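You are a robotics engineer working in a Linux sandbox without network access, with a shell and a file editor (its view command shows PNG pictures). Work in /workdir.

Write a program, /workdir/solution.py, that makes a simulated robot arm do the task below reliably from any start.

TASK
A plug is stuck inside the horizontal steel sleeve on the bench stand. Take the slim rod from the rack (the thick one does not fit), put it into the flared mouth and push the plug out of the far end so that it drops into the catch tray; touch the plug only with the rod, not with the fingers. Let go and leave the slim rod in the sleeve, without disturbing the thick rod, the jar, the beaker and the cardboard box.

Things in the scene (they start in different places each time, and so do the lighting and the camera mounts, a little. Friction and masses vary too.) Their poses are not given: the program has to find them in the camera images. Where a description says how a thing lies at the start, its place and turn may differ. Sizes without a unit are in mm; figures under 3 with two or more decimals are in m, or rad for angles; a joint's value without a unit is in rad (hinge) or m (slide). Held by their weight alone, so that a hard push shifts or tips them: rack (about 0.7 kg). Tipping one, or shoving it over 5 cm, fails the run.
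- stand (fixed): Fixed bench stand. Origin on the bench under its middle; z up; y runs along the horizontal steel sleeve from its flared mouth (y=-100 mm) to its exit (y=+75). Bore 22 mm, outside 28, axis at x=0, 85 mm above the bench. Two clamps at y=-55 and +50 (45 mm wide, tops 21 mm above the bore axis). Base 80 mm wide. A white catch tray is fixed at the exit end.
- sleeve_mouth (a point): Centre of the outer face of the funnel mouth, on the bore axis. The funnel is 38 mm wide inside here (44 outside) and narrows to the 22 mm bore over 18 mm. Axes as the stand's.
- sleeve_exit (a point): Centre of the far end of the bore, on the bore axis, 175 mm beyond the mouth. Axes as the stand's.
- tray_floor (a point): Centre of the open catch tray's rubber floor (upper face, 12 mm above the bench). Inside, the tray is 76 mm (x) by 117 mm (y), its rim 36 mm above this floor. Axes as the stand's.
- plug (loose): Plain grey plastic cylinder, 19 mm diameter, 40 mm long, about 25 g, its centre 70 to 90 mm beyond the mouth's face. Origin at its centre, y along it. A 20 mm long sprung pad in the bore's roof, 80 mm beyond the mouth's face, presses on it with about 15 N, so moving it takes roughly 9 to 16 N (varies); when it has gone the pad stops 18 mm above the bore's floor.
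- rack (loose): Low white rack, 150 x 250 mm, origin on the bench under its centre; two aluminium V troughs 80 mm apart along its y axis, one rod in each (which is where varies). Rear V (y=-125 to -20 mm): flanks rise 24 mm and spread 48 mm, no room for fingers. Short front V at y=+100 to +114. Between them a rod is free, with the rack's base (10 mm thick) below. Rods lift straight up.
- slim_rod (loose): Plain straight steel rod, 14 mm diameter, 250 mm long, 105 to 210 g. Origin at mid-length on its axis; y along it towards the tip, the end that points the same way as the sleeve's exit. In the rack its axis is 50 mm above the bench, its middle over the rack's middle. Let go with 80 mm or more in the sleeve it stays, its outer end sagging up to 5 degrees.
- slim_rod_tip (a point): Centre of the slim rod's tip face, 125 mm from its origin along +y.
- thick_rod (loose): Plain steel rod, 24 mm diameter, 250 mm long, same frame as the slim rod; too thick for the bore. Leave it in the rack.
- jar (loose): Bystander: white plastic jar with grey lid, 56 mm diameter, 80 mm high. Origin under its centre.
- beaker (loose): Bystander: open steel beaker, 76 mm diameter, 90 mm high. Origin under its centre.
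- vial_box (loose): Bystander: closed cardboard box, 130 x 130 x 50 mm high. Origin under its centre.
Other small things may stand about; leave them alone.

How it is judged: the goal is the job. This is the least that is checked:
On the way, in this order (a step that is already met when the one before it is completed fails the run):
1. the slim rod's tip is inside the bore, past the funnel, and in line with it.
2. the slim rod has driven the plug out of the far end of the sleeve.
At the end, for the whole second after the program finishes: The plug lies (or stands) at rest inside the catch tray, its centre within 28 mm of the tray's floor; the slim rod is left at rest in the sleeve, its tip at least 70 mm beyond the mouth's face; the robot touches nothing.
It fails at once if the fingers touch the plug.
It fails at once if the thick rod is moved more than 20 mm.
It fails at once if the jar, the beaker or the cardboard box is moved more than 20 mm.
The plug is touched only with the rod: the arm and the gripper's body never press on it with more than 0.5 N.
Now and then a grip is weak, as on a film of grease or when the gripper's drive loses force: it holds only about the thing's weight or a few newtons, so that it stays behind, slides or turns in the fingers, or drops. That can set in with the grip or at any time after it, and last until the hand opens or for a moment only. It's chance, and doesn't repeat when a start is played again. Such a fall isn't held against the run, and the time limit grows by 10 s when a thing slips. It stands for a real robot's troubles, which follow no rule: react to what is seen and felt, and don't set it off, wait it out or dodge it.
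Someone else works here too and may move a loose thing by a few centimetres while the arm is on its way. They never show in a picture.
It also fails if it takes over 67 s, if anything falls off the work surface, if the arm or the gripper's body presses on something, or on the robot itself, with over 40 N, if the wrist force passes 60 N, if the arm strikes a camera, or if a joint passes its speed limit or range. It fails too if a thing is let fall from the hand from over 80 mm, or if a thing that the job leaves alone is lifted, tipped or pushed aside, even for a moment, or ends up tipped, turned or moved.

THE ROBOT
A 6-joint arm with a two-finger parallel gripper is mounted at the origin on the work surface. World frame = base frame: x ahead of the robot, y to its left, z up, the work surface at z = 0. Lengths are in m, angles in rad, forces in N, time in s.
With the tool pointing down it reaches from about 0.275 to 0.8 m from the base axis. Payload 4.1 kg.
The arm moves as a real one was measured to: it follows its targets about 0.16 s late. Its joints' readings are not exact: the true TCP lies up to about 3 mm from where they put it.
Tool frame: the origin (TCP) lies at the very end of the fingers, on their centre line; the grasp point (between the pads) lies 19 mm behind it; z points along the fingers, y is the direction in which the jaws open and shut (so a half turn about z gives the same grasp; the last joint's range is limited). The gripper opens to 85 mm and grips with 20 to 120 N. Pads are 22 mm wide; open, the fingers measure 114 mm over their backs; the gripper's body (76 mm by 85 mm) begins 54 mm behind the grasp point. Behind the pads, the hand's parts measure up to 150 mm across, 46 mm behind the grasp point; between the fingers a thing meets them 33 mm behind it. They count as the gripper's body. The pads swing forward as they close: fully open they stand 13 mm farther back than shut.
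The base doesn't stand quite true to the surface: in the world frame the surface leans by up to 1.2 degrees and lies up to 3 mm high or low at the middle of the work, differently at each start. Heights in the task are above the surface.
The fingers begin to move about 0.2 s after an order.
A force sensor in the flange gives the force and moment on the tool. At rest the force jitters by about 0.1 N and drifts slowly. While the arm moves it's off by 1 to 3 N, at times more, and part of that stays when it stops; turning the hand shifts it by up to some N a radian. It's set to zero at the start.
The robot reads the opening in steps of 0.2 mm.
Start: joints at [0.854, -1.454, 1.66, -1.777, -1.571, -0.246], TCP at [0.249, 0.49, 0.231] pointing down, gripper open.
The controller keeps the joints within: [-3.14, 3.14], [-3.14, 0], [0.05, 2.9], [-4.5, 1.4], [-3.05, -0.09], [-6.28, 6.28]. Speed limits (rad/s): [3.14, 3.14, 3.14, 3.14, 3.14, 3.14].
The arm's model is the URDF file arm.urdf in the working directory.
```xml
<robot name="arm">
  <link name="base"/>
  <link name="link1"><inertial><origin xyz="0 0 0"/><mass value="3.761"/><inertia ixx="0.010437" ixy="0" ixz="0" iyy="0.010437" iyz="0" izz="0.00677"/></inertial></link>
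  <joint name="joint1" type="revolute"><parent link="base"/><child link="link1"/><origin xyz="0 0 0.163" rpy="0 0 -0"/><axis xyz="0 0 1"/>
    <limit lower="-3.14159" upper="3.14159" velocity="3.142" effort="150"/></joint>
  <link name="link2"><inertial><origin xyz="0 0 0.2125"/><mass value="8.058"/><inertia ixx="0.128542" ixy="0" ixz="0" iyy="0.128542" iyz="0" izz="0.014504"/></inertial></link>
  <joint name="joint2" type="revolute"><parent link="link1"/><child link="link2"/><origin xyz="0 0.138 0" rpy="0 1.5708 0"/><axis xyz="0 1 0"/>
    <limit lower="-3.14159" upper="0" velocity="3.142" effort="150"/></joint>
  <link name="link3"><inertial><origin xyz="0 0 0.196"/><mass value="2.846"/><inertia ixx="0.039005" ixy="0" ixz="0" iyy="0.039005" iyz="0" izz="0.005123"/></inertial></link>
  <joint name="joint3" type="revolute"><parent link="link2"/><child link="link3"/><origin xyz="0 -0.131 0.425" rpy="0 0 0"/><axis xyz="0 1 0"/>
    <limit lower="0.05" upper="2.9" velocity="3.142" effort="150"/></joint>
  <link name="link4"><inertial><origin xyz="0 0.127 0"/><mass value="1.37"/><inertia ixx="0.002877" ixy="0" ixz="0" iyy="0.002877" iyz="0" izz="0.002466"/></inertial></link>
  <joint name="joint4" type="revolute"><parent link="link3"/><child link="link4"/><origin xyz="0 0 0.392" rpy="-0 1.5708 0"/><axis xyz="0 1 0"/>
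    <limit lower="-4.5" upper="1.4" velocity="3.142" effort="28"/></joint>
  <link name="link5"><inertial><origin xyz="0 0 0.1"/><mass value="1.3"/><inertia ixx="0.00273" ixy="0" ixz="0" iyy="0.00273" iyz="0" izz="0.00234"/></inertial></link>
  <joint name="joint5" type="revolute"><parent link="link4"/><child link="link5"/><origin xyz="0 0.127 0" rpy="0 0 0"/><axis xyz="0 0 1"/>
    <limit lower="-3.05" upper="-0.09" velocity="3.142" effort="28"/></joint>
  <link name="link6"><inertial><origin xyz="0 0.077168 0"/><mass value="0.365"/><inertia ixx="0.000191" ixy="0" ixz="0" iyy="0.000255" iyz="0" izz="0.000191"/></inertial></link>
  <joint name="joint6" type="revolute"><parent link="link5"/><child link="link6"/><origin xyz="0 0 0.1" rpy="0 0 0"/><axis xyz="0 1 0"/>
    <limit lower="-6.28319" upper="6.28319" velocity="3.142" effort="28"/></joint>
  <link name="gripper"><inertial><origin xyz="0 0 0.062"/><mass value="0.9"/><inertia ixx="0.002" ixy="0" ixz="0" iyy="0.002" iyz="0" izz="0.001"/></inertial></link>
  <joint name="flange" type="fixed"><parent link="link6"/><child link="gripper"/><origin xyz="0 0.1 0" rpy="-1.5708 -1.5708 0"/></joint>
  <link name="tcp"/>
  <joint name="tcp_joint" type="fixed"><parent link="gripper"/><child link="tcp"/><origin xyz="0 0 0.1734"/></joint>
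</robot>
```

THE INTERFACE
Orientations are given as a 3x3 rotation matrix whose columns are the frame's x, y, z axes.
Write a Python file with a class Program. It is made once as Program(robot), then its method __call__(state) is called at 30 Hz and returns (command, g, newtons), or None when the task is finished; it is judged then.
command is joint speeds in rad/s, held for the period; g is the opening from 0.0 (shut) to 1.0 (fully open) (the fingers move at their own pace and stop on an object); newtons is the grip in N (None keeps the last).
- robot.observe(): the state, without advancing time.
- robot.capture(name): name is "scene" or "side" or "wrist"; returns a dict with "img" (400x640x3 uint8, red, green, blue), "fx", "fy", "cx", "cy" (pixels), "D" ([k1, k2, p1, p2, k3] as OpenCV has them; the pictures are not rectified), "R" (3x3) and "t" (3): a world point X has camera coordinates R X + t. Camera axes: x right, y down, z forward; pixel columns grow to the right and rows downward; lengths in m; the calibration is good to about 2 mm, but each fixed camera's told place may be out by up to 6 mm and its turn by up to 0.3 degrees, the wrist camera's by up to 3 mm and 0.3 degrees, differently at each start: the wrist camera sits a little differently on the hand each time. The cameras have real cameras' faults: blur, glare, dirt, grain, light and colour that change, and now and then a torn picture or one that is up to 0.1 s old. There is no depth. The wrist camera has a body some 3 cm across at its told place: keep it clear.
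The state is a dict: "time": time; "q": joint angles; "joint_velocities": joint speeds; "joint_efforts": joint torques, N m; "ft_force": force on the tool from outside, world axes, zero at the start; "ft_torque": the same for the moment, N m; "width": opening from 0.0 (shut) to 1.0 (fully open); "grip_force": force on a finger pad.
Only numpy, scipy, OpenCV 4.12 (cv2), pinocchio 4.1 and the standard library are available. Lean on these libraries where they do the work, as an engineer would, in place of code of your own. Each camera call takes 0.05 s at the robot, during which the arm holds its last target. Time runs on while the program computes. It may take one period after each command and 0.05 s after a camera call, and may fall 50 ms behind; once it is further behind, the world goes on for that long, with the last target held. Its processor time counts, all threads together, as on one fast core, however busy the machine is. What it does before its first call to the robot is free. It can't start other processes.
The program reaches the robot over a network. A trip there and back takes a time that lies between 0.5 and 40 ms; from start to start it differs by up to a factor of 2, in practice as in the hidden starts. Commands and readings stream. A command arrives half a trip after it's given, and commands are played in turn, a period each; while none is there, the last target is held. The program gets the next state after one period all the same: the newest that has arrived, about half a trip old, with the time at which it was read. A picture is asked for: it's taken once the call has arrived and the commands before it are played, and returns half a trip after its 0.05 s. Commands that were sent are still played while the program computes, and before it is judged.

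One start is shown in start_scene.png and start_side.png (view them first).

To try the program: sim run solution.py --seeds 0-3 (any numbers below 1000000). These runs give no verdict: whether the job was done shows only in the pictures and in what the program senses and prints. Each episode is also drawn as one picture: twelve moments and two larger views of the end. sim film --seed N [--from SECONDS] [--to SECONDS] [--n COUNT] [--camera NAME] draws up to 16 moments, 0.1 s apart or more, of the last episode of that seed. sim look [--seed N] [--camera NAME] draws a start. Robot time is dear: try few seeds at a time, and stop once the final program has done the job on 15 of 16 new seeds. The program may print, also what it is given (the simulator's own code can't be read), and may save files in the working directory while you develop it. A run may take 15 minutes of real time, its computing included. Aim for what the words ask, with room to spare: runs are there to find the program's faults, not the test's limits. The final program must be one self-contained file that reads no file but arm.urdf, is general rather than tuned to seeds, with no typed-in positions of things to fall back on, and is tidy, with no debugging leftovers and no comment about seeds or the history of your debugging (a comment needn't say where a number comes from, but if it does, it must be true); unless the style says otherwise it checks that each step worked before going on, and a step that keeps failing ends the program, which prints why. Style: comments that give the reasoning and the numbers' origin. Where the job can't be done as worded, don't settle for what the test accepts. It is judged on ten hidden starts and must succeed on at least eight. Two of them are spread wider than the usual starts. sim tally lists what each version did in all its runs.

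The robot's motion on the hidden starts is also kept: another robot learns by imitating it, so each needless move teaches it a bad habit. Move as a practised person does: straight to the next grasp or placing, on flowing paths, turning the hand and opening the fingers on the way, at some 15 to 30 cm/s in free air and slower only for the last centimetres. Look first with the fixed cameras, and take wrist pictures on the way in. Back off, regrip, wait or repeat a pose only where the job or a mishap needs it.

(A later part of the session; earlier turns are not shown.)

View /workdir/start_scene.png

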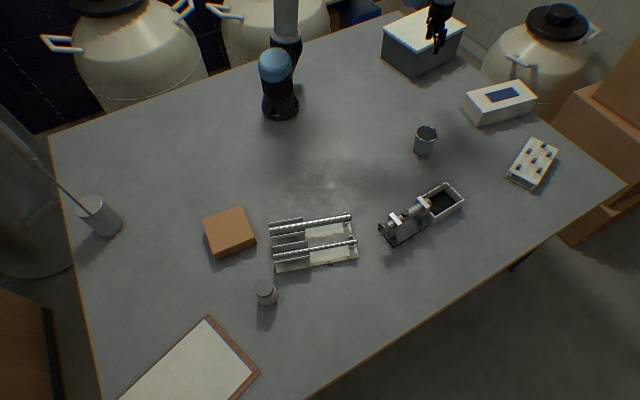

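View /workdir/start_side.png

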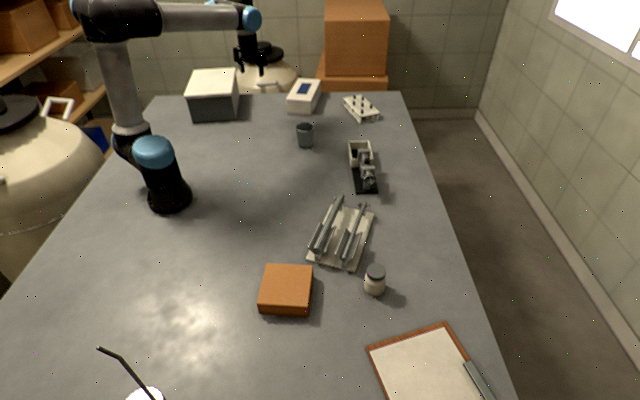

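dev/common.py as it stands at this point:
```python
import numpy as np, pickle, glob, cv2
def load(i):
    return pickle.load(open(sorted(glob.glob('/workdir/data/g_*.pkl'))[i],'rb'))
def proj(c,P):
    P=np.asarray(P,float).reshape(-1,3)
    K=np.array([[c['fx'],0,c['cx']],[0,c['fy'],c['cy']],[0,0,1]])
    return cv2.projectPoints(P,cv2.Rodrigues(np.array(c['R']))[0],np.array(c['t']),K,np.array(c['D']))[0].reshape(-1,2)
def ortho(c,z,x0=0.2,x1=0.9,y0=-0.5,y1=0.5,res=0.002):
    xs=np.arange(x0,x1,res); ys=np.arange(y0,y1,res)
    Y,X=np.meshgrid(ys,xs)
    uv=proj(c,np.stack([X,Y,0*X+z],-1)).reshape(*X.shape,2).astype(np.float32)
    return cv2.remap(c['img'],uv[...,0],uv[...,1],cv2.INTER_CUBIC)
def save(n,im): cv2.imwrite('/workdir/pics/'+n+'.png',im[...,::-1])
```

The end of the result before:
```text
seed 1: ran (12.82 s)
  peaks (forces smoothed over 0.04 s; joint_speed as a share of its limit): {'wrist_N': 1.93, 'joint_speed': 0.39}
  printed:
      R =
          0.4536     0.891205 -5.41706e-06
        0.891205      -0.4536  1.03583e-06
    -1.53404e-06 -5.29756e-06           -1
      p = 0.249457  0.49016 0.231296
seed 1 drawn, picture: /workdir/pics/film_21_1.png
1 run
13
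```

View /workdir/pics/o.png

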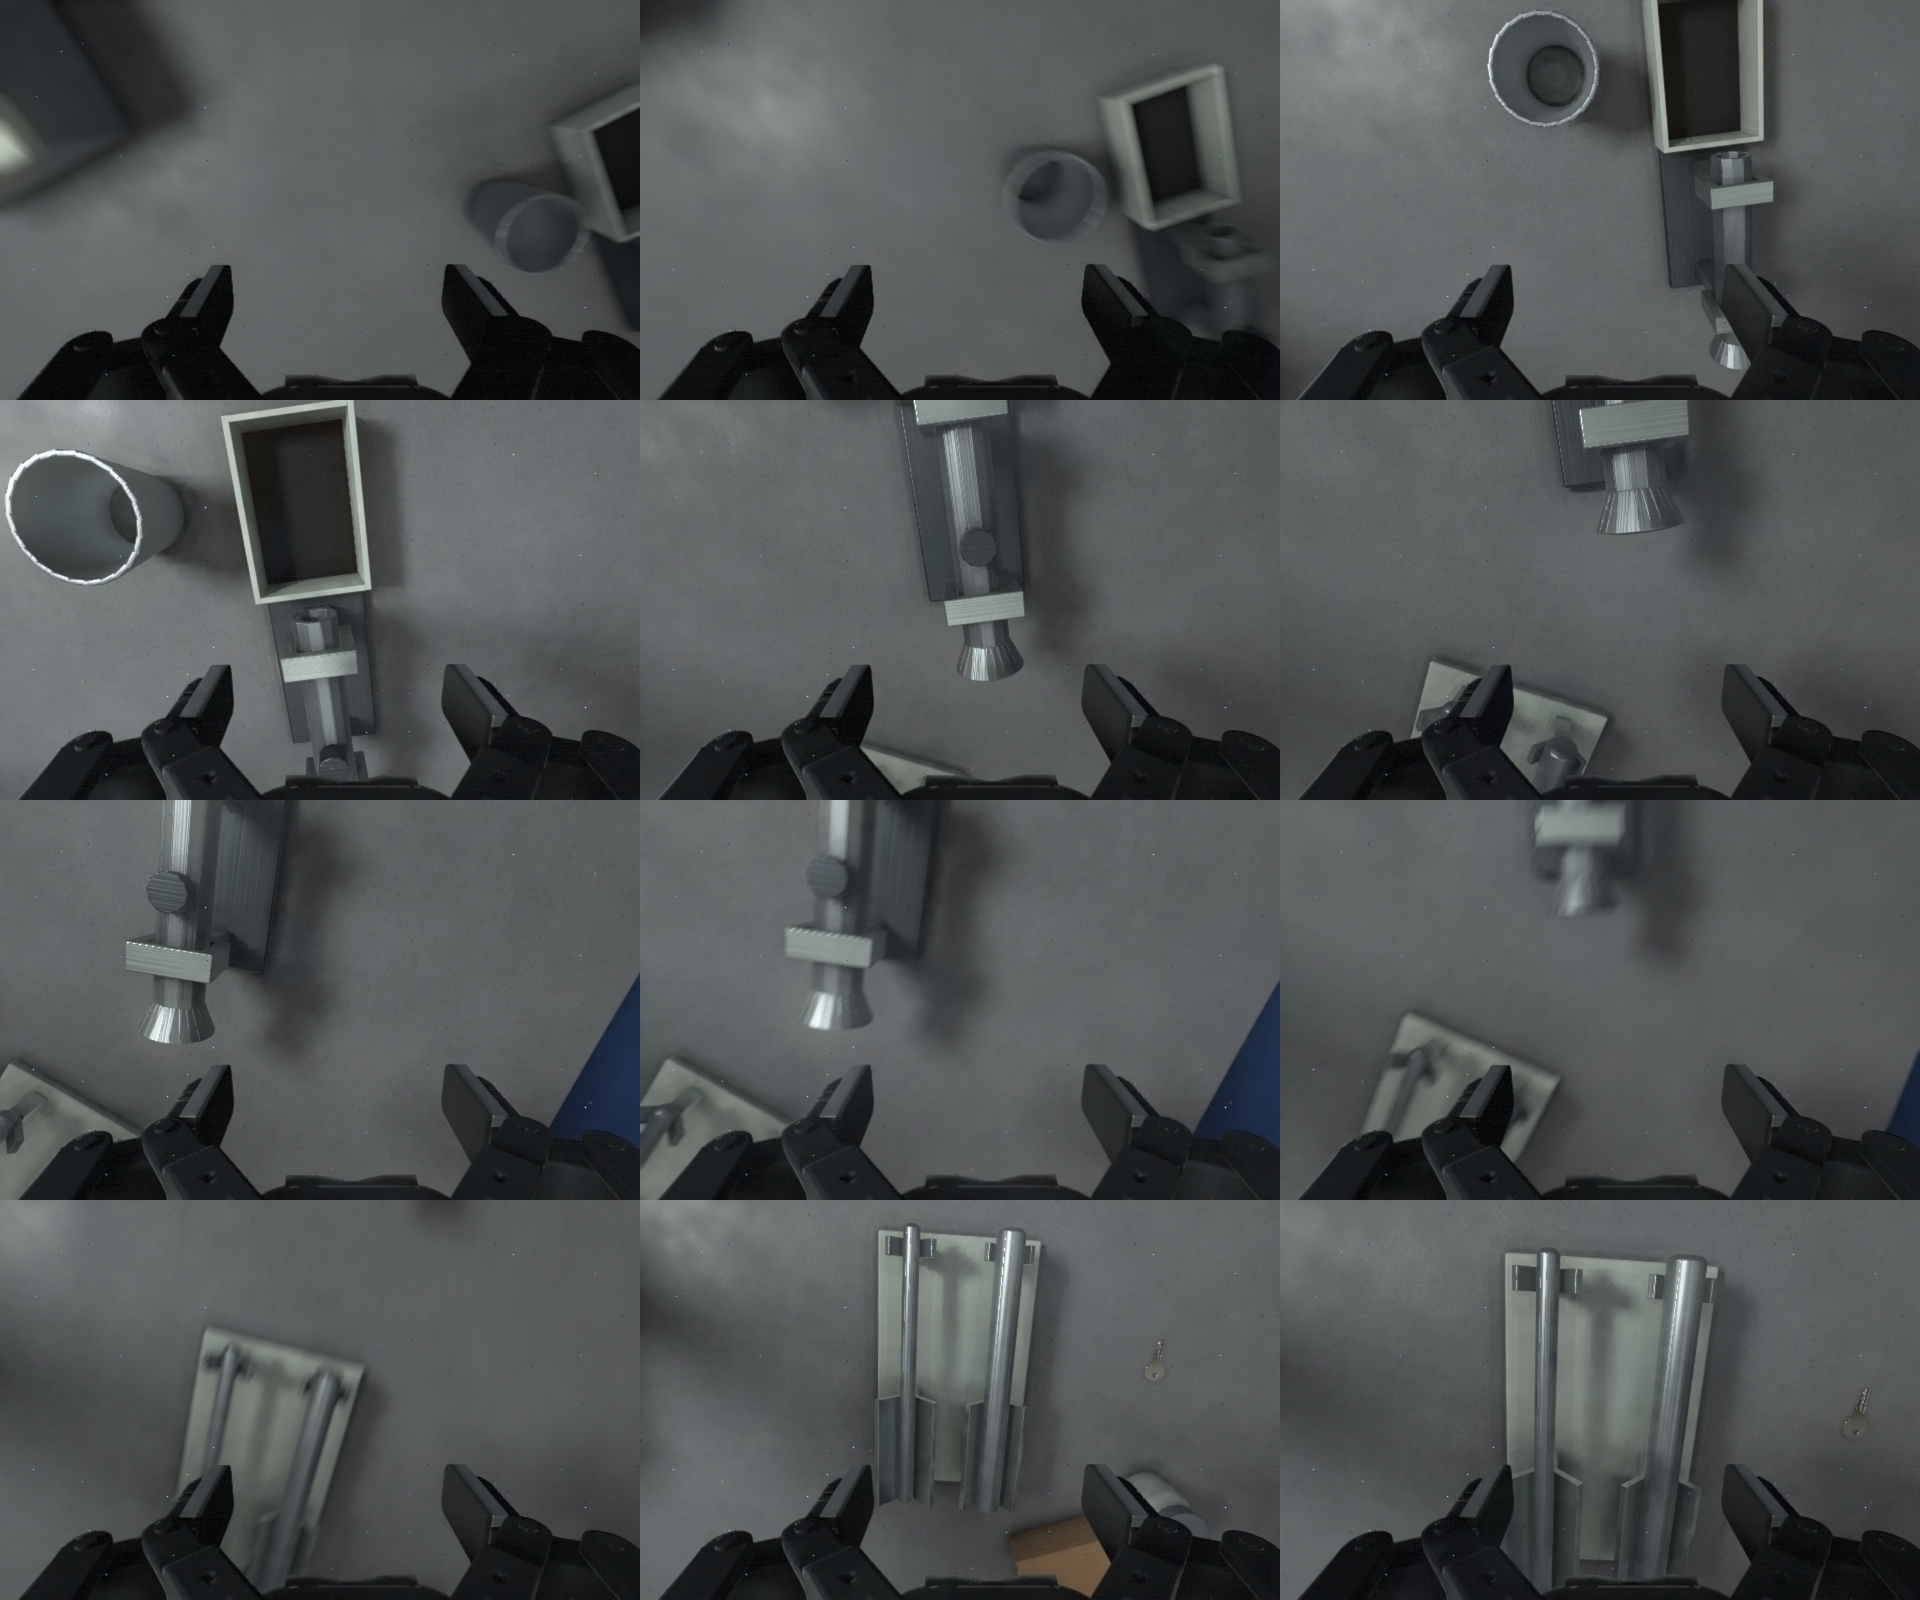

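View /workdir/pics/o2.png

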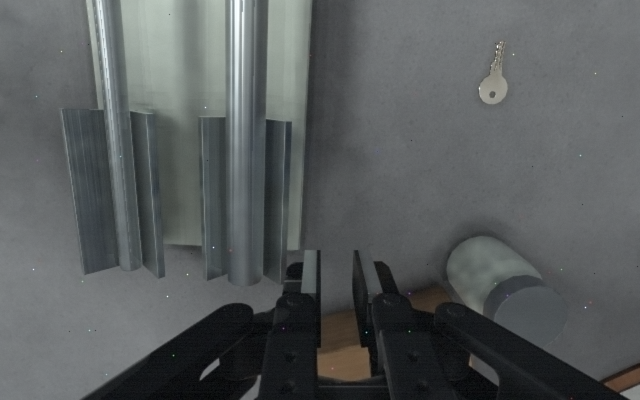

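```bash
cd /workdir/dev; cat > a1.py <<'E'
from common import *
import pinocchio as pin
np.set_printoptions(precision=4,suppress=True,linewidth=160)
m=pin.buildModelFromUrdf('../arm.urdf');d=m.createData();f=m.getFrameId('tcp')
def fk(q): pin.framesForwardKinematics(m,d,q); return d.oMf[f].copy()
log,caps=pickle.load(open('../data/fly.pkl','rb'))
for n,c,s0,s1 in caps[2:]:
    C=pin.SE3(np.array(c['R']),np.array(c['t'])).inverse()
    print(round(s0['time'],3),round(s1['time'],3),(fk(s0['q']).inverse()*C).translation,(fk(s1['q']).inverse()*C).translation,pin.log3((fk(s1['q']).inverse()*C).rotation))
print(fk(caps[2][3]['q']).inverse()*pin.SE3(np.array(caps[2][1]['R']),np.array(caps[2][1]['t'])).inverse())
for st,q in log[:62]:
    print('%.3f'%st['time'],fk(q).translation,fk(st['q']).translation,st['ft_force'],st['ft_torque'])
print([ (round(st['time'],2),round(st['width']*85,1)) for st,q in log[-36:]])
for n,c,s0,s1 in caps[2:]: print(s1['ft_force'],s1['ft_torque'])
E
python3 a1.py; python3 -c "
from common import *
log,caps=pickle.load(open('../data/fly.pkl','rb'))
ims=[c[1]['img'] for c in caps[3:]]
f=lambda i,x,y:cv2.resize(np.clip(ims[i][y:y+400,x:x+200]*1.6,0,255).astype('uint8'),None,fx=3,fy=3,interpolation=cv2.INTER_CUBIC)
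save('o',np.hstack([f(3,200,0),f(4,220,0),f(6,110,0)]))
f=lambda i,x,y:cv2.resize(np.clip(ims[i][y:y+400,x:x+280]*1.6,0,255).astype('uint8'),None,fx=3,fy=3,interpolation=cv2.INTER_CUBIC)
save('o2',np.hstack([f(11,190,0),f(12,50,0)]))
"
```

View /workdir/pics/o.png

View /workdir/pics/o2.png

```text
0.0 0.158 [ 0.0735 -0.0089 -0.1422] [ 0.0735 -0.0089 -0.1421] [-0.2287 -0.2279  1.5591]
0.825 0.875 [ 0.0735 -0.0089 -0.1421] [ 0.0798 -0.0219 -0.1436] [-0.2268 -0.231   1.5802]
1.208 1.258 [ 0.0735 -0.0089 -0.1421] [ 0.0841 -0.023  -0.1439] [-0.2265 -0.2314  1.5845]
2.158 2.208 [ 0.0735 -0.0089 -0.1422] [ 0.0736 -0.0089 -0.1421] [-0.2286 -0.2279  1.5592]
3.308 3.358 [ 0.0735 -0.0089 -0.1422] [ 0.0735 -0.009  -0.1422] [-0.2287 -0.2279  1.5592]
4.458 4.508 [ 0.0735 -0.0089 -0.1421] [ 0.0737 -0.0089 -0.1422] [-0.2287 -0.2278  1.5592]
5.608 5.667 [ 0.0735 -0.0089 -0.1421] [ 0.0736 -0.0089 -0.1422] [-0.2287 -0.2279  1.5591]
6.867 6.917 [ 0.0735 -0.0089 -0.1421] [ 0.0735 -0.009  -0.1421] [-0.2286 -0.2279  1.5594]
7.417 7.467 [ 0.0796 -0.0029 -0.1399] [ 0.0856  0.0026 -0.1379] [-0.2313 -0.2232  1.5279]
7.8 7.85 [ 0.0735 -0.0089 -0.1422] [ 0.087  -0.0001 -0.1381] [-0.2311 -0.2235  1.5295]
8.183 8.233 [ 0.0735 -0.0089 -0.1421] [ 0.0882 -0.0034 -0.1384] [-0.231  -0.2237  1.5308]
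9.067 9.125 [ 0.0735 -0.0089 -0.1422] [ 0.0736 -0.0089 -0.1421] [-0.2287 -0.2279  1.559 ]
10.225 10.275 [ 0.0735 -0.0089 -0.1422] [ 0.0735 -0.0089 -0.1423] [-0.2287 -0.2279  1.559 ]
11.475 11.525 [ 0.0735 -0.0089 -0.1422] [ 0.0736 -0.009  -0.1421] [-0.2287 -0.2279  1.5592]
  R =
-0.000345436    -0.958016    -0.286715
           1 -0.000492544  0.000440959
-0.000563665    -0.286715     0.958016
  p =   0.0735261 -0.00890151   -0.142149

0.000 [0.2495 0.4901 0.2313] [0.2495 0.4902 0.2313] [0. 0. 0.] [0.008  0.0054 0.003 ]
0.192 [0.2496 0.49   0.2313] [0.2495 0.4902 0.2313] [ 0.0501 -0.0178 -0.0972] [ 0.0005 -0.0006  0.0002]
0.225 [0.25   0.4896 0.2312] [0.2494 0.4901 0.2313] [-0.0708 -0.1343 -0.1825] [-0.0014  0.0055 -0.0037]
0.258 [0.2507 0.4889 0.2311] [0.2495 0.4901 0.2313] [-0.1469  0.1881 -0.0957] [0.0044 0.0015 0.0054]
0.292 [0.2519 0.4879 0.231 ] [0.2495 0.4901 0.2313] [-0.074   0.0192 -0.0062] [0.0103 0.0107 0.005 ]
0.325 [0.2535 0.4863 0.2308] [0.2496 0.49   0.2312] [-0.0942  0.4278  0.2371] [ 0.0214  0.0173 -0.0009]
0.358 [0.2556 0.4842 0.2305] [0.2499 0.4897 0.2313] [-0.0809  0.468   0.0222] [ 0.0348  0.0263 -0.0085]
0.392 [0.2583 0.4816 0.2302] [0.2504 0.4892 0.2312] [-0.6115  0.4341  0.2014] [0.0433 0.0554 0.0094]
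0.425 [0.2617 0.4784 0.2298] [0.2512 0.4885 0.2311] [-0.6216  1.1291  0.4871] [0.0446 0.0411 0.0138]
0.458 [0.2656 0.4747 0.2293] [0.2523 0.4874 0.231 ] [-1.0656  0.9695  0.1662] [0.0686 0.0561 0.0176]
0.492 [0.2702 0.4703 0.2287] [0.2539 0.486  0.2308] [-0.7375  1.4151  0.7515] [0.0662 0.07   0.0117]
0.525 [0.2754 0.4653 0.2281] [0.2559 0.484  0.2305] [-1.0482  2.194   0.6635] [0.0824 0.0824 0.0024]
0.558 [0.2812 0.4597 0.2273] [0.2584 0.4816 0.2302] [0.1862 1.9421 1.2103] [0.0761 0.0759 0.0027]
0.592 [0.2876 0.4536 0.2265] [0.2615 0.4787 0.2298] [-0.7116  1.5807 -0.0085] [0.0785 0.0846 0.0032]
0.625 [0.2946 0.4469 0.2257] [0.2652 0.4752 0.2294] [-0.8614  2.2519 -0.136 ] [ 0.0894  0.0692 -0.0047]
0.658 [0.302  0.4398 0.2247] [0.2695 0.4712 0.2289] [-0.147   1.5893 -0.7792] [ 0.0859  0.0897 -0.005 ]
0.692 [0.31   0.4321 0.2237] [0.2743 0.4666 0.2282] [-0.8096  1.6867 -1.53  ] [0.0818 0.0964 0.0106]
0.725 [0.3184 0.4241 0.2227] [0.2798 0.4615 0.2276] [-1.0834  1.1118 -2.8338] [0.0864 0.0962 0.0023]
0.758 [0.3272 0.4156 0.2216] [0.2858 0.4558 0.2268] [-0.5054  2.3693 -2.3397] [0.0717 0.0973 0.0141]
0.792 [0.3363 0.4069 0.2204] [0.2924 0.4496 0.226 ] [-0.7861  1.5719  0.0745] [0.0794 0.0799 0.0148]
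0.825 [0.3457 0.3979 0.2193] [0.2996 0.4429 0.2251] [-0.8838  1.3616 -0.555 ] [0.0628 0.0694 0.0071]
0.908 [0.3552 0.3888 0.2181] [0.3181 0.4253 0.2228] [ 1.753   0.9071 -1.2621] [-0.1878 -0.2309  0.0065]
0.942 [0.365  0.3795 0.2169] [0.3241 0.4194 0.222 ] [-0.7636  2.1781 -0.3089] [0.0253 0.0217 0.0115]
0.975 [0.3747 0.3701 0.2156] [0.3302 0.4136 0.2213] [ 0.8329  1.2818 -0.2086] [0.1202 0.105  0.0082]
1.008 [0.3845 0.3607 0.2144] [0.337  0.4071 0.2205] [-1.5743  0.7415  1.092 ] [0.1106 0.1253 0.0086]
1.042 [0.3942 0.3514 0.2132] [0.3446 0.4    0.2196] [-1.1386  1.0227  2.3704] [ 0.0951  0.0923 -0.0133]
1.075 [0.4038 0.3422 0.212 ] [0.3528 0.3922 0.2186] [-1.8451  2.7088  0.9053] [0.0669 0.0714 0.0155]
1.108 [0.4132 0.3332 0.2108] [0.3615 0.384  0.2175] [-1.4606  2.1657 -0.9676] [0.054  0.0537 0.015 ]
1.142 [0.4223 0.3245 0.2097] [0.3706 0.3755 0.2164] [-1.9049  1.6001 -1.8056] [0.0311 0.0243 0.0092]
1.175 [0.431  0.3161 0.2086] [0.3798 0.3668 0.2152] [-1.9063  1.0036 -2.451 ] [0.0306 0.0077 0.0078]
1.208 [0.4395 0.308  0.2076] [0.3891 0.3579 0.214 ] [ 0.862   1.7327 -1.9114] [0.0062 0.0014 0.0111]
1.292 [0.4474 0.3004 0.2066] [0.411  0.3368 0.2112] [ 2.5509 -0.7221  1.9206] [-0.2402 -0.291  -0.0001]
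1.325 [0.4549 0.2932 0.2056] [0.4175 0.3303 0.2103] [1.6737 1.3381 0.863 ] [-0.0385 -0.0443 -0.0076]
1.358 [0.4619 0.2866 0.2048] [0.4238 0.3241 0.2096] [1.1702 1.8489 0.9286] [0.0352 0.0483 0.0091]
1.392 [0.4683 0.2804 0.204 ] [0.4303 0.3178 0.2088] [ 1.8605  2.5898 -0.1831] [0.0561 0.0288 0.0121]
1.425 [0.4741 0.2749 0.2032] [0.437  0.3114 0.208 ] [ 3.5319  3.0003 -1.0221] [0.0192 0.0088 0.0081]
1.458 [0.4793 0.2699 0.2026] [0.4438 0.3048 0.2071] [ 1.7559  3.5468 -1.3977] [-0.0055 -0.0121  0.0114]
1.492 [0.4838 0.2655 0.202 ] [0.4506 0.2983 0.2063] [0.8028 2.0468 0.6865] [-0.0085 -0.0321  0.0016]
1.525 [0.4878 0.2617 0.2015] [0.4571 0.292  0.2054] [1.6095 1.5166 0.5568] [-0.029  -0.0541 -0.0163]
1.558 [0.4911 0.2585 0.2011] [0.4633 0.286  0.2047] [0.8628 1.7864 0.2181] [-0.0398 -0.0738 -0.0064]
1.592 [0.4938 0.2559 0.2008] [0.4692 0.2804 0.2039] [ 0.2636  3.516  -1.4772] [-0.0563 -0.0656 -0.0087]
1.625 [0.496  0.2539 0.2005] [0.4744 0.2752 0.2032] [ 0.7269  2.5042 -1.0104] [-0.0618 -0.0769 -0.0025]
1.658 [0.4976 0.2523 0.2003] [0.4792 0.2705 0.2026] [ 0.9748  2.9275 -1.1914] [-0.0708 -0.0891 -0.0089]
1.692 [0.4987 0.2512 0.2002] [0.4834 0.2664 0.2021] [ 1.2131  0.9276 -0.2816] [-0.055  -0.0912 -0.0131]
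1.725 [0.4994 0.2505 0.2001] [0.487  0.2628 0.2016] [ 0.5066  1.0796 -0.1629] [-0.0653 -0.0865 -0.0046]
1.758 [0.4998 0.2502 0.2   ] [0.4901 0.2598 0.2012] [ 0.4445  0.9423 -0.1323] [-0.074  -0.0739  0.0081]
1.792 [0.5  0.25 0.2 ] [0.4926 0.2573 0.2009] [0.04   2.4522 0.4156] [-0.0706 -0.0708  0.0074]
1.825 [0.5  0.25 0.2 ] [0.4947 0.2552 0.2006] [1.3954 2.1097 0.9405] [-0.0625 -0.0581 -0.0011]
1.858 [0.5  0.25 0.2 ] [0.4962 0.2537 0.2004] [1.0357 2.0119 1.5942] [-0.0502 -0.0653  0.001 ]
1.892 [0.5  0.25 0.2 ] [0.4974 0.2525 0.2003] [1.2639 1.4645 0.7617] [-0.0362 -0.0635 -0.0175]
1.925 [0.5  0.25 0.2 ] [0.4982 0.2517 0.2002] [1.8372 1.3375 0.5444] [-0.0199 -0.0428 -0.0132]
1.958 [0.5  0.25 0.2 ] [0.4988 0.2511 0.2001] [1.4487 1.6193 0.2489] [-0.0102 -0.0314 -0.0076]
1.992 [0.5  0.25 0.2 ] [0.4992 0.2508 0.2001] [1.2038 2.1438 0.3963] [ 0.0045 -0.028  -0.0095]
2.025 [0.5  0.25 0.2 ] [0.4995 0.2505 0.2   ] [1.1832 2.0014 0.2997] [ 0.0061 -0.0175 -0.0057]
2.058 [0.5  0.25 0.2 ] [0.4996 0.2503 0.2   ] [0.941  2.0772 0.2415] [ 0.0082 -0.0094 -0.0025]
2.092 [0.5  0.25 0.2 ] [0.4998 0.2502 0.2   ] [ 1.263   2.0611 -0.0666] [ 0.0023 -0.0096 -0.0108]
2.125 [0.5  0.25 0.2 ] [0.4999 0.2501 0.2   ] [1.2103 1.9883 0.185 ] [ 0.0063 -0.0068 -0.0113]
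2.158 [0.5001 0.25   0.2   ] [0.4999 0.2501 0.2   ] [ 1.1085  1.8718 -0.1311] [ 0.0136 -0.011   0.0007]
2.242 [0.5005 0.2502 0.1997] [0.5  0.25 0.2 ] [1.2689 1.9283 0.1012] [ 0.0111 -0.0089 -0.0095]
2.275 [0.5016 0.2505 0.1992] [0.5  0.25 0.2 ] [1.2154 2.0154 0.1073] [ 0.0163 -0.0053 -0.0134]
2.308 [0.5035 0.2511 0.1982] [0.5  0.25 0.2 ] [1.0951 2.1406 0.2006] [ 0.0029  0.0077 -0.0089]
2.342 [0.5065 0.2519 0.1968] [0.5002 0.2501 0.1999] [0.5502 2.1582 0.1098] [-0.0024  0.0255 -0.0025]
[(10.22, 84.9), (10.31, 84.9), (10.34, 84.9), (10.38, 84.9), (10.41, 84.9), (10.44, 84.9), (10.47, 84.9), (10.51, 81.7), (10.54, 77.3), (10.57, 72.8), (10.61, 68.3), (10.64, 63.5), (10.68, 58.8), (10.71, 53.9), (10.74, 48.8), (10.78, 43.7), (10.81, 38.6), (10.84, 33.3), (10.88, 28.2), (10.91, 22.7), (10.94, 17.4), (10.97, 14.4), (11.01, 14.0), (11.04, 14.0), (11.07, 14.0), (11.11, 14.0), (11.14, 14.0), (11.18, 14.0), (11.21, 14.0), (11.24, 14.0), (11.28, 14.0), (11.31, 14.0), (11.34, 14.0), (11.38, 14.0), (11.41, 14.0), (11.44, 14.0)]
[ 0.0276  0.1814 -0.0884] [-0.001   0.0066  0.0007]
[ 0.4106  0.2543 -0.0281] [-0.0795 -0.1027  0.018 ]
[ 2.0218  1.7291 -0.3877] [-0.1229 -0.1691  0.0022]
[ 1.2     1.9923 -0.0485] [ 0.0073 -0.0053 -0.0112]
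[0.6129 1.9129 0.0218] [ 0.0168 -0.0074 -0.0045]
[ 0.9378  2.0548 -0.3912] [ 0.001  -0.0052 -0.0096]
[0.8577 1.8301 0.374 ] [ 0.0181 -0.007  -0.0024]
[ 1.2729  2.978  -0.1774] [ 0.015  -0.005  -0.0202]
[2.5564 1.7629 1.5079] [-0.0167  0.0196 -0.0218]
[-0.9347  2.9587 -0.1029] [-0.1277  0.0917 -0.0192]
[-0.5893  1.4353 -0.9824] [-0.1781  0.1198 -0.0061]
[ 0.4745  1.1966 -0.052 ] [ 0.0142  0.0069 -0.0016]
[1.1272 0.2651 0.2514] [ 0.0177 -0.0073 -0.0121]
[ 0.8214  0.848  -0.0928] [ 0.0084 -0.003  -0.0059]
```

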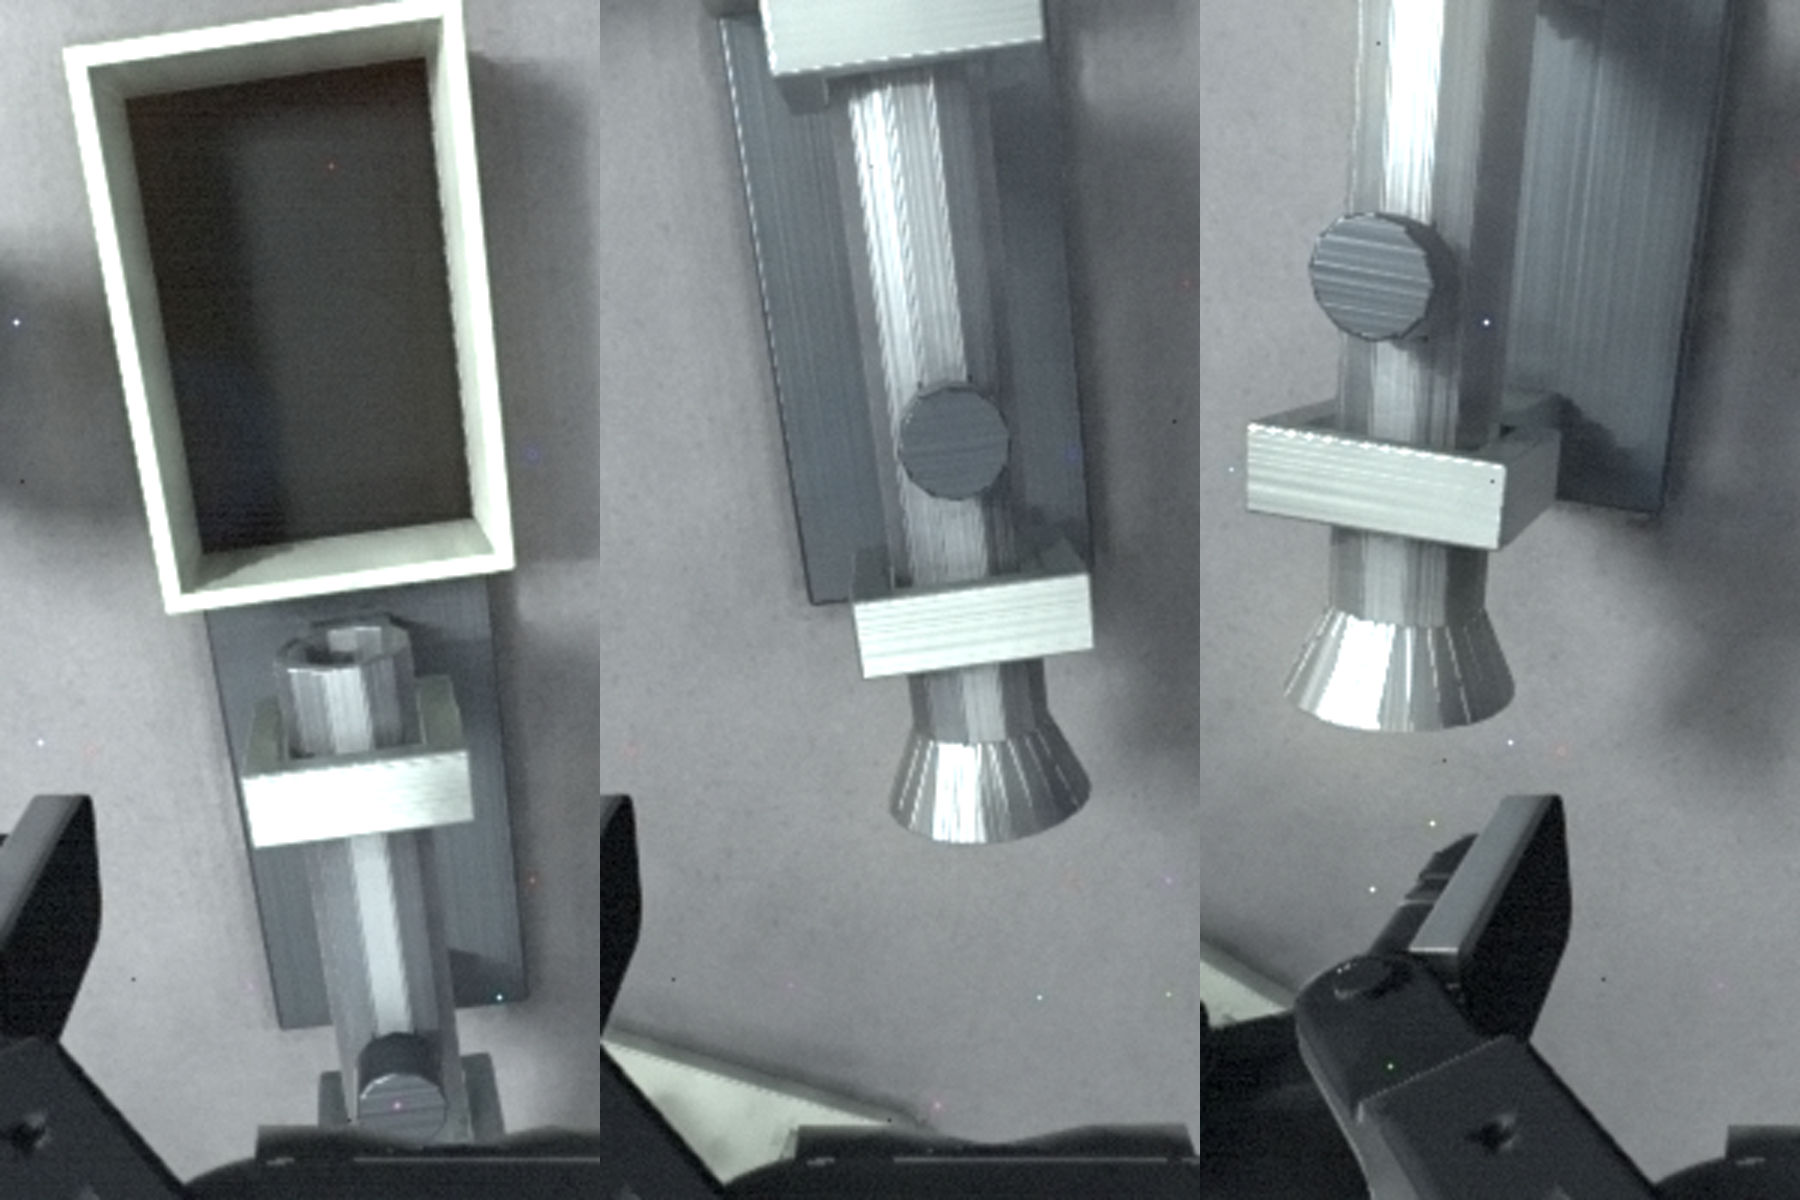

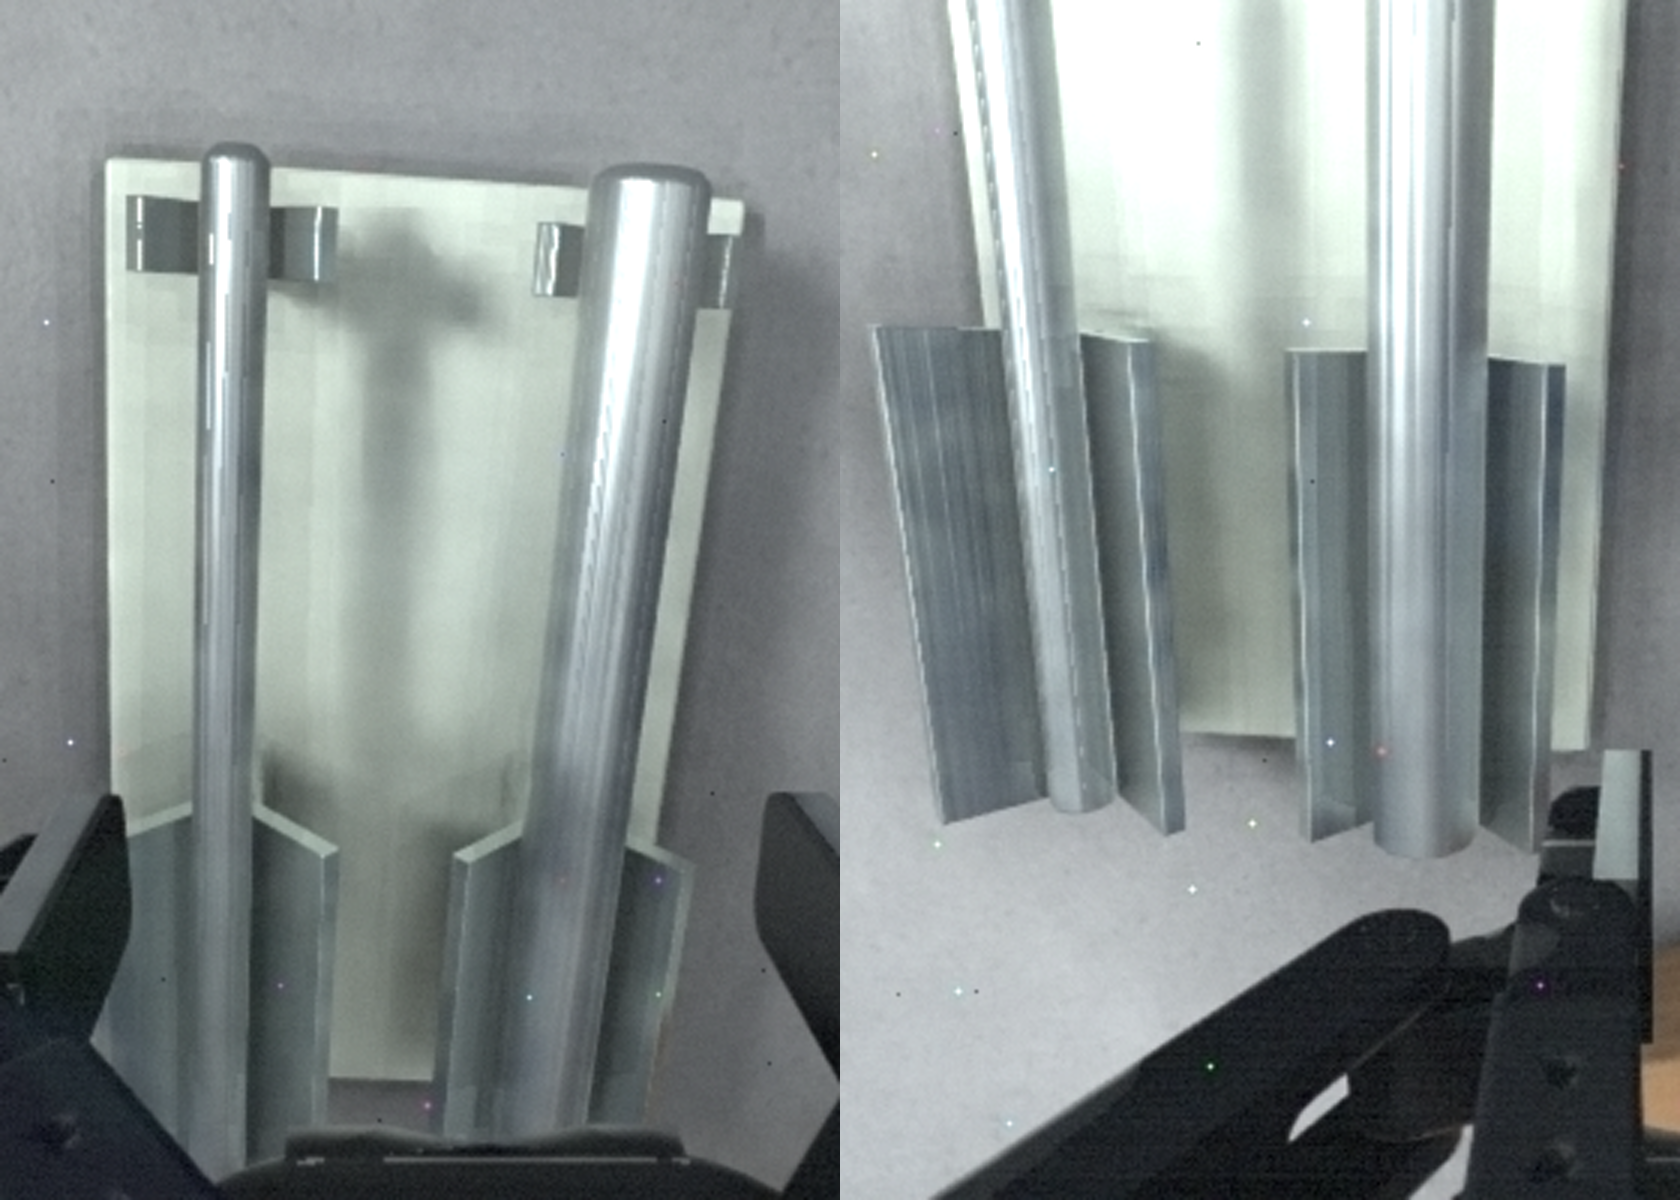

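```bash
cd /workdir/dev; cat > a2.py <<'E'
from common import *
np.set_printoptions(precision=1,suppress=True,linewidth=160)
log,caps=pickle.load(open('../data/fly.pkl','rb'))
C=[c[1] for c in caps[3:]]
off={3:(200,0),4:(220,600),6:(110,1200),11:(190,0),12:(50,840)}
def ray(i,X,Y):
    c=C[i];u=(X-off[i][1]+.5)/3-.5+off[i][0];v=(Y+.5)/3-.5
    K=np.array([[c['fx'],0,c['cx']],[0,c['fy'],c['cy']],[0,0,1]])
    x=cv2.undistortPoints(np.array([[[u,v]]]),K,np.array(c['D']))[0,0]
    R=np.array(c['R']);d=R.T@np.r_[x,1];return -R.T@c['t'],d/np.linalg.norm(d)
def pl(i,X,Y,z):
    o,d=ray(i,X,Y);return 1e3*(o+d*(z/1e3-o[2])/d[2])
def tri(*obs):
    A=0;b=0
    for o in obs:
        p,d=ray(*o);M=np.eye(3)-np.outer(d,d);A=A+M;b=b+M@p
    return 1e3*np.linalg.solve(A,b)
c1=[tri((4,*a),(6,*b)) for a,b in zip([(855,603),(1088,574),(1094,647),(865,678)],[(1248,423),(1505,463),(1499,549),(1247,512)])]
c2=[tri((3,*a),(4,*b)) for a,b in zip([(254,848),(473,819)],[(772,76),(1043,42)])]
print(np.array(c1),np.array(c2))
dz=np.mean([p[2] for p in c1])-106
a=(c1[2]+c1[3])/2;b=np.mean(c2,0);y=(b-a);y[2]=0;y/=np.linalg.norm(y);x=np.cross(y,[0,0,1]);o=np.mean(c1,0)+55*y-[0,0,106]
L=lambda p:np.array([x@(p-o),y@(p-o),(p-o)[2]])
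print('o',o,np.degrees(np.arctan2(-y[0],y[1])))
for p in c1+c2:print('clamp',L(p))
print('knob',L(tri((4,954,443),(6,1373,276))),L(tri((4,954,443),(3,402,1105))))
k=tri((4,954,443),(6,1373,276));print(L(pl(4,1009,443,k[2])))
print('base',L(tri((3,280,1029),(4,810,604))),L(tri((3,526,998),(6,1664,513))))
for p in [(64,48),(515,568),(166,613),(89,68),(440,15),(493,552),(186,594)]:print('rim',L(pl(3,*p,48+dz)))
for p in [(127,99),(425,58),(473,519),(202,553)]:print('floor',L(pl(3,*p,12+dz)))
print('mouth',L(pl(4,890,805,85+dz)),L(pl(4,1091,787,85+dz)),L(pl(4,985,843,107+dz)))
a=pl(11,106,158,10+dz);b=pl(11,744,201,10+dz);print(np.linalg.norm(a-b))
x=(b-a)/np.linalg.norm(b-a);y=np.cross([0,0,1],x);o=(a+b)/2-125*y-[0,0,10];print(o,np.degrees(np.arctan2(-y[0],y[1])))
print('V',L(tri((11,326,857),(12,1131,342))),L(tri((11,338,850),(12,1154,342))),L(tri((11,467,864),(12,1297,352))),L(tri((11,455,855),(12,1286,352))),L(tri((11,693,868),(12,1565,365))))
for p in [(128,196),(128,270),(141,196),(337,208),(322,208),(333,283),(538,223),(535,295),(742,235)]:print('fV',L(pl(11,*p,62+dz)))
for p in [(868,325),(943,824),(1185,830),(1309,842),(1537,853)]:print('rV',L(pl(12,*p,62+dz)))
print('rear',L(pl(12,1588,750,10+dz)))
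print('rods',[L(pl(11,*p,50+dz)) for p in [(200,180),(269,180),(235,143),(193,790),(254,790)]],[L(pl(11,*p,57+dz)) for p in [(589,200),(711,200),(650,163),(528,790),(632,790)]])
E
python3 a2.py
```

```text
[[583.1 156.6 102.5]
 [625.9 162.  101.2]
 [627.9 147.1 100.2]
 [584.7 141.3 101.4]] [[570.3 245.4 102.3]
 [614.  250.7 100.5]]
o [598.  206.2  -4.7] 7.76685965672894
clamp [-21.5 -47.2 107.2]
clamp [ 21.7 -47.6 105.9]
clamp [ 21.7 -62.6 104.8]
clamp [-21.9 -62.6 106.1]
clamp [-22.1  42.5 107. ]
clamp [ 21.9  41.9 105.2]
knob [  0.  -19.9 111.2] [ -0.4 -20.1 111. ]
[  9.4 -21.4 111.2]
base [-42.1 -73.8  12.6] [ 36.9 -74.6   9.5]
rim [-42.7 201.8  48. ]
rim [40.8 75.7 48. ]
rim [-44.   75.9  48. ]
rim [-38.2 197.2  48. ]
rim [ 36.9 197.1  48. ]
rim [35.9 80.3 48. ]
rim [-38.4  80.   48. ]
floor [-37.7 196.3  12. ]
floor [ 35.7 195.4  12. ]
floor [34.8 80.5 12. ]
floor [-39.3  81.2  12. ]
mouth [ -22.6 -100.3   85. ] [  21.2 -102.    85. ] [ -3.4 -99.8 107. ]
149.7567821438018
[ 483.9 -145.4   -4.7] -20.78018710820302
V [-13.3 -19.2  68. ] [-10.7 -19.3  64.1] [ 18.  -19.6  66.6] [ 15.2 -19.7  63.4] [ 69.3 -19.4  63.7]
fV [-57.6 114.   62. ]
fV [-57.6 100.6  62. ]
fV [-55.1 114.2  62. ]
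fV [-18.  114.2  62. ]
fV [-20.9 114.   62. ]
fV [-18.1 100.4  62. ]
fV [ 20.2 113.9  62. ]
fV [ 20.9 100.7  62. ]
fV [ 59.4 114.4  62. ]
rV [-67.3 -19.1  62. ]
rV [ -66.6 -128.1   62. ]
rV [ -11.5 -125.8   62. ]
rV [  16.5 -126.9   62. ]
rV [  67.8 -126.2   62. ]
rear [  76.4 -124.3   10. ]
rods [array([-46.1, 118.5,  50. ]), array([-32.4, 119.3,  50. ]), array([-39.3, 125.8,  50. ]), array([-45.9, -14.5,  50. ]), array([-31.7, -13.6,  50. ])] [array([ 30.3, 119.1,  57. ]), array([ 53.9, 120.7,  57. ]), array([ 41.2, 126.6,  57. ]), array([30.7, -6.2, 57. ]), array([54.2, -4.8, 57. ])]
```

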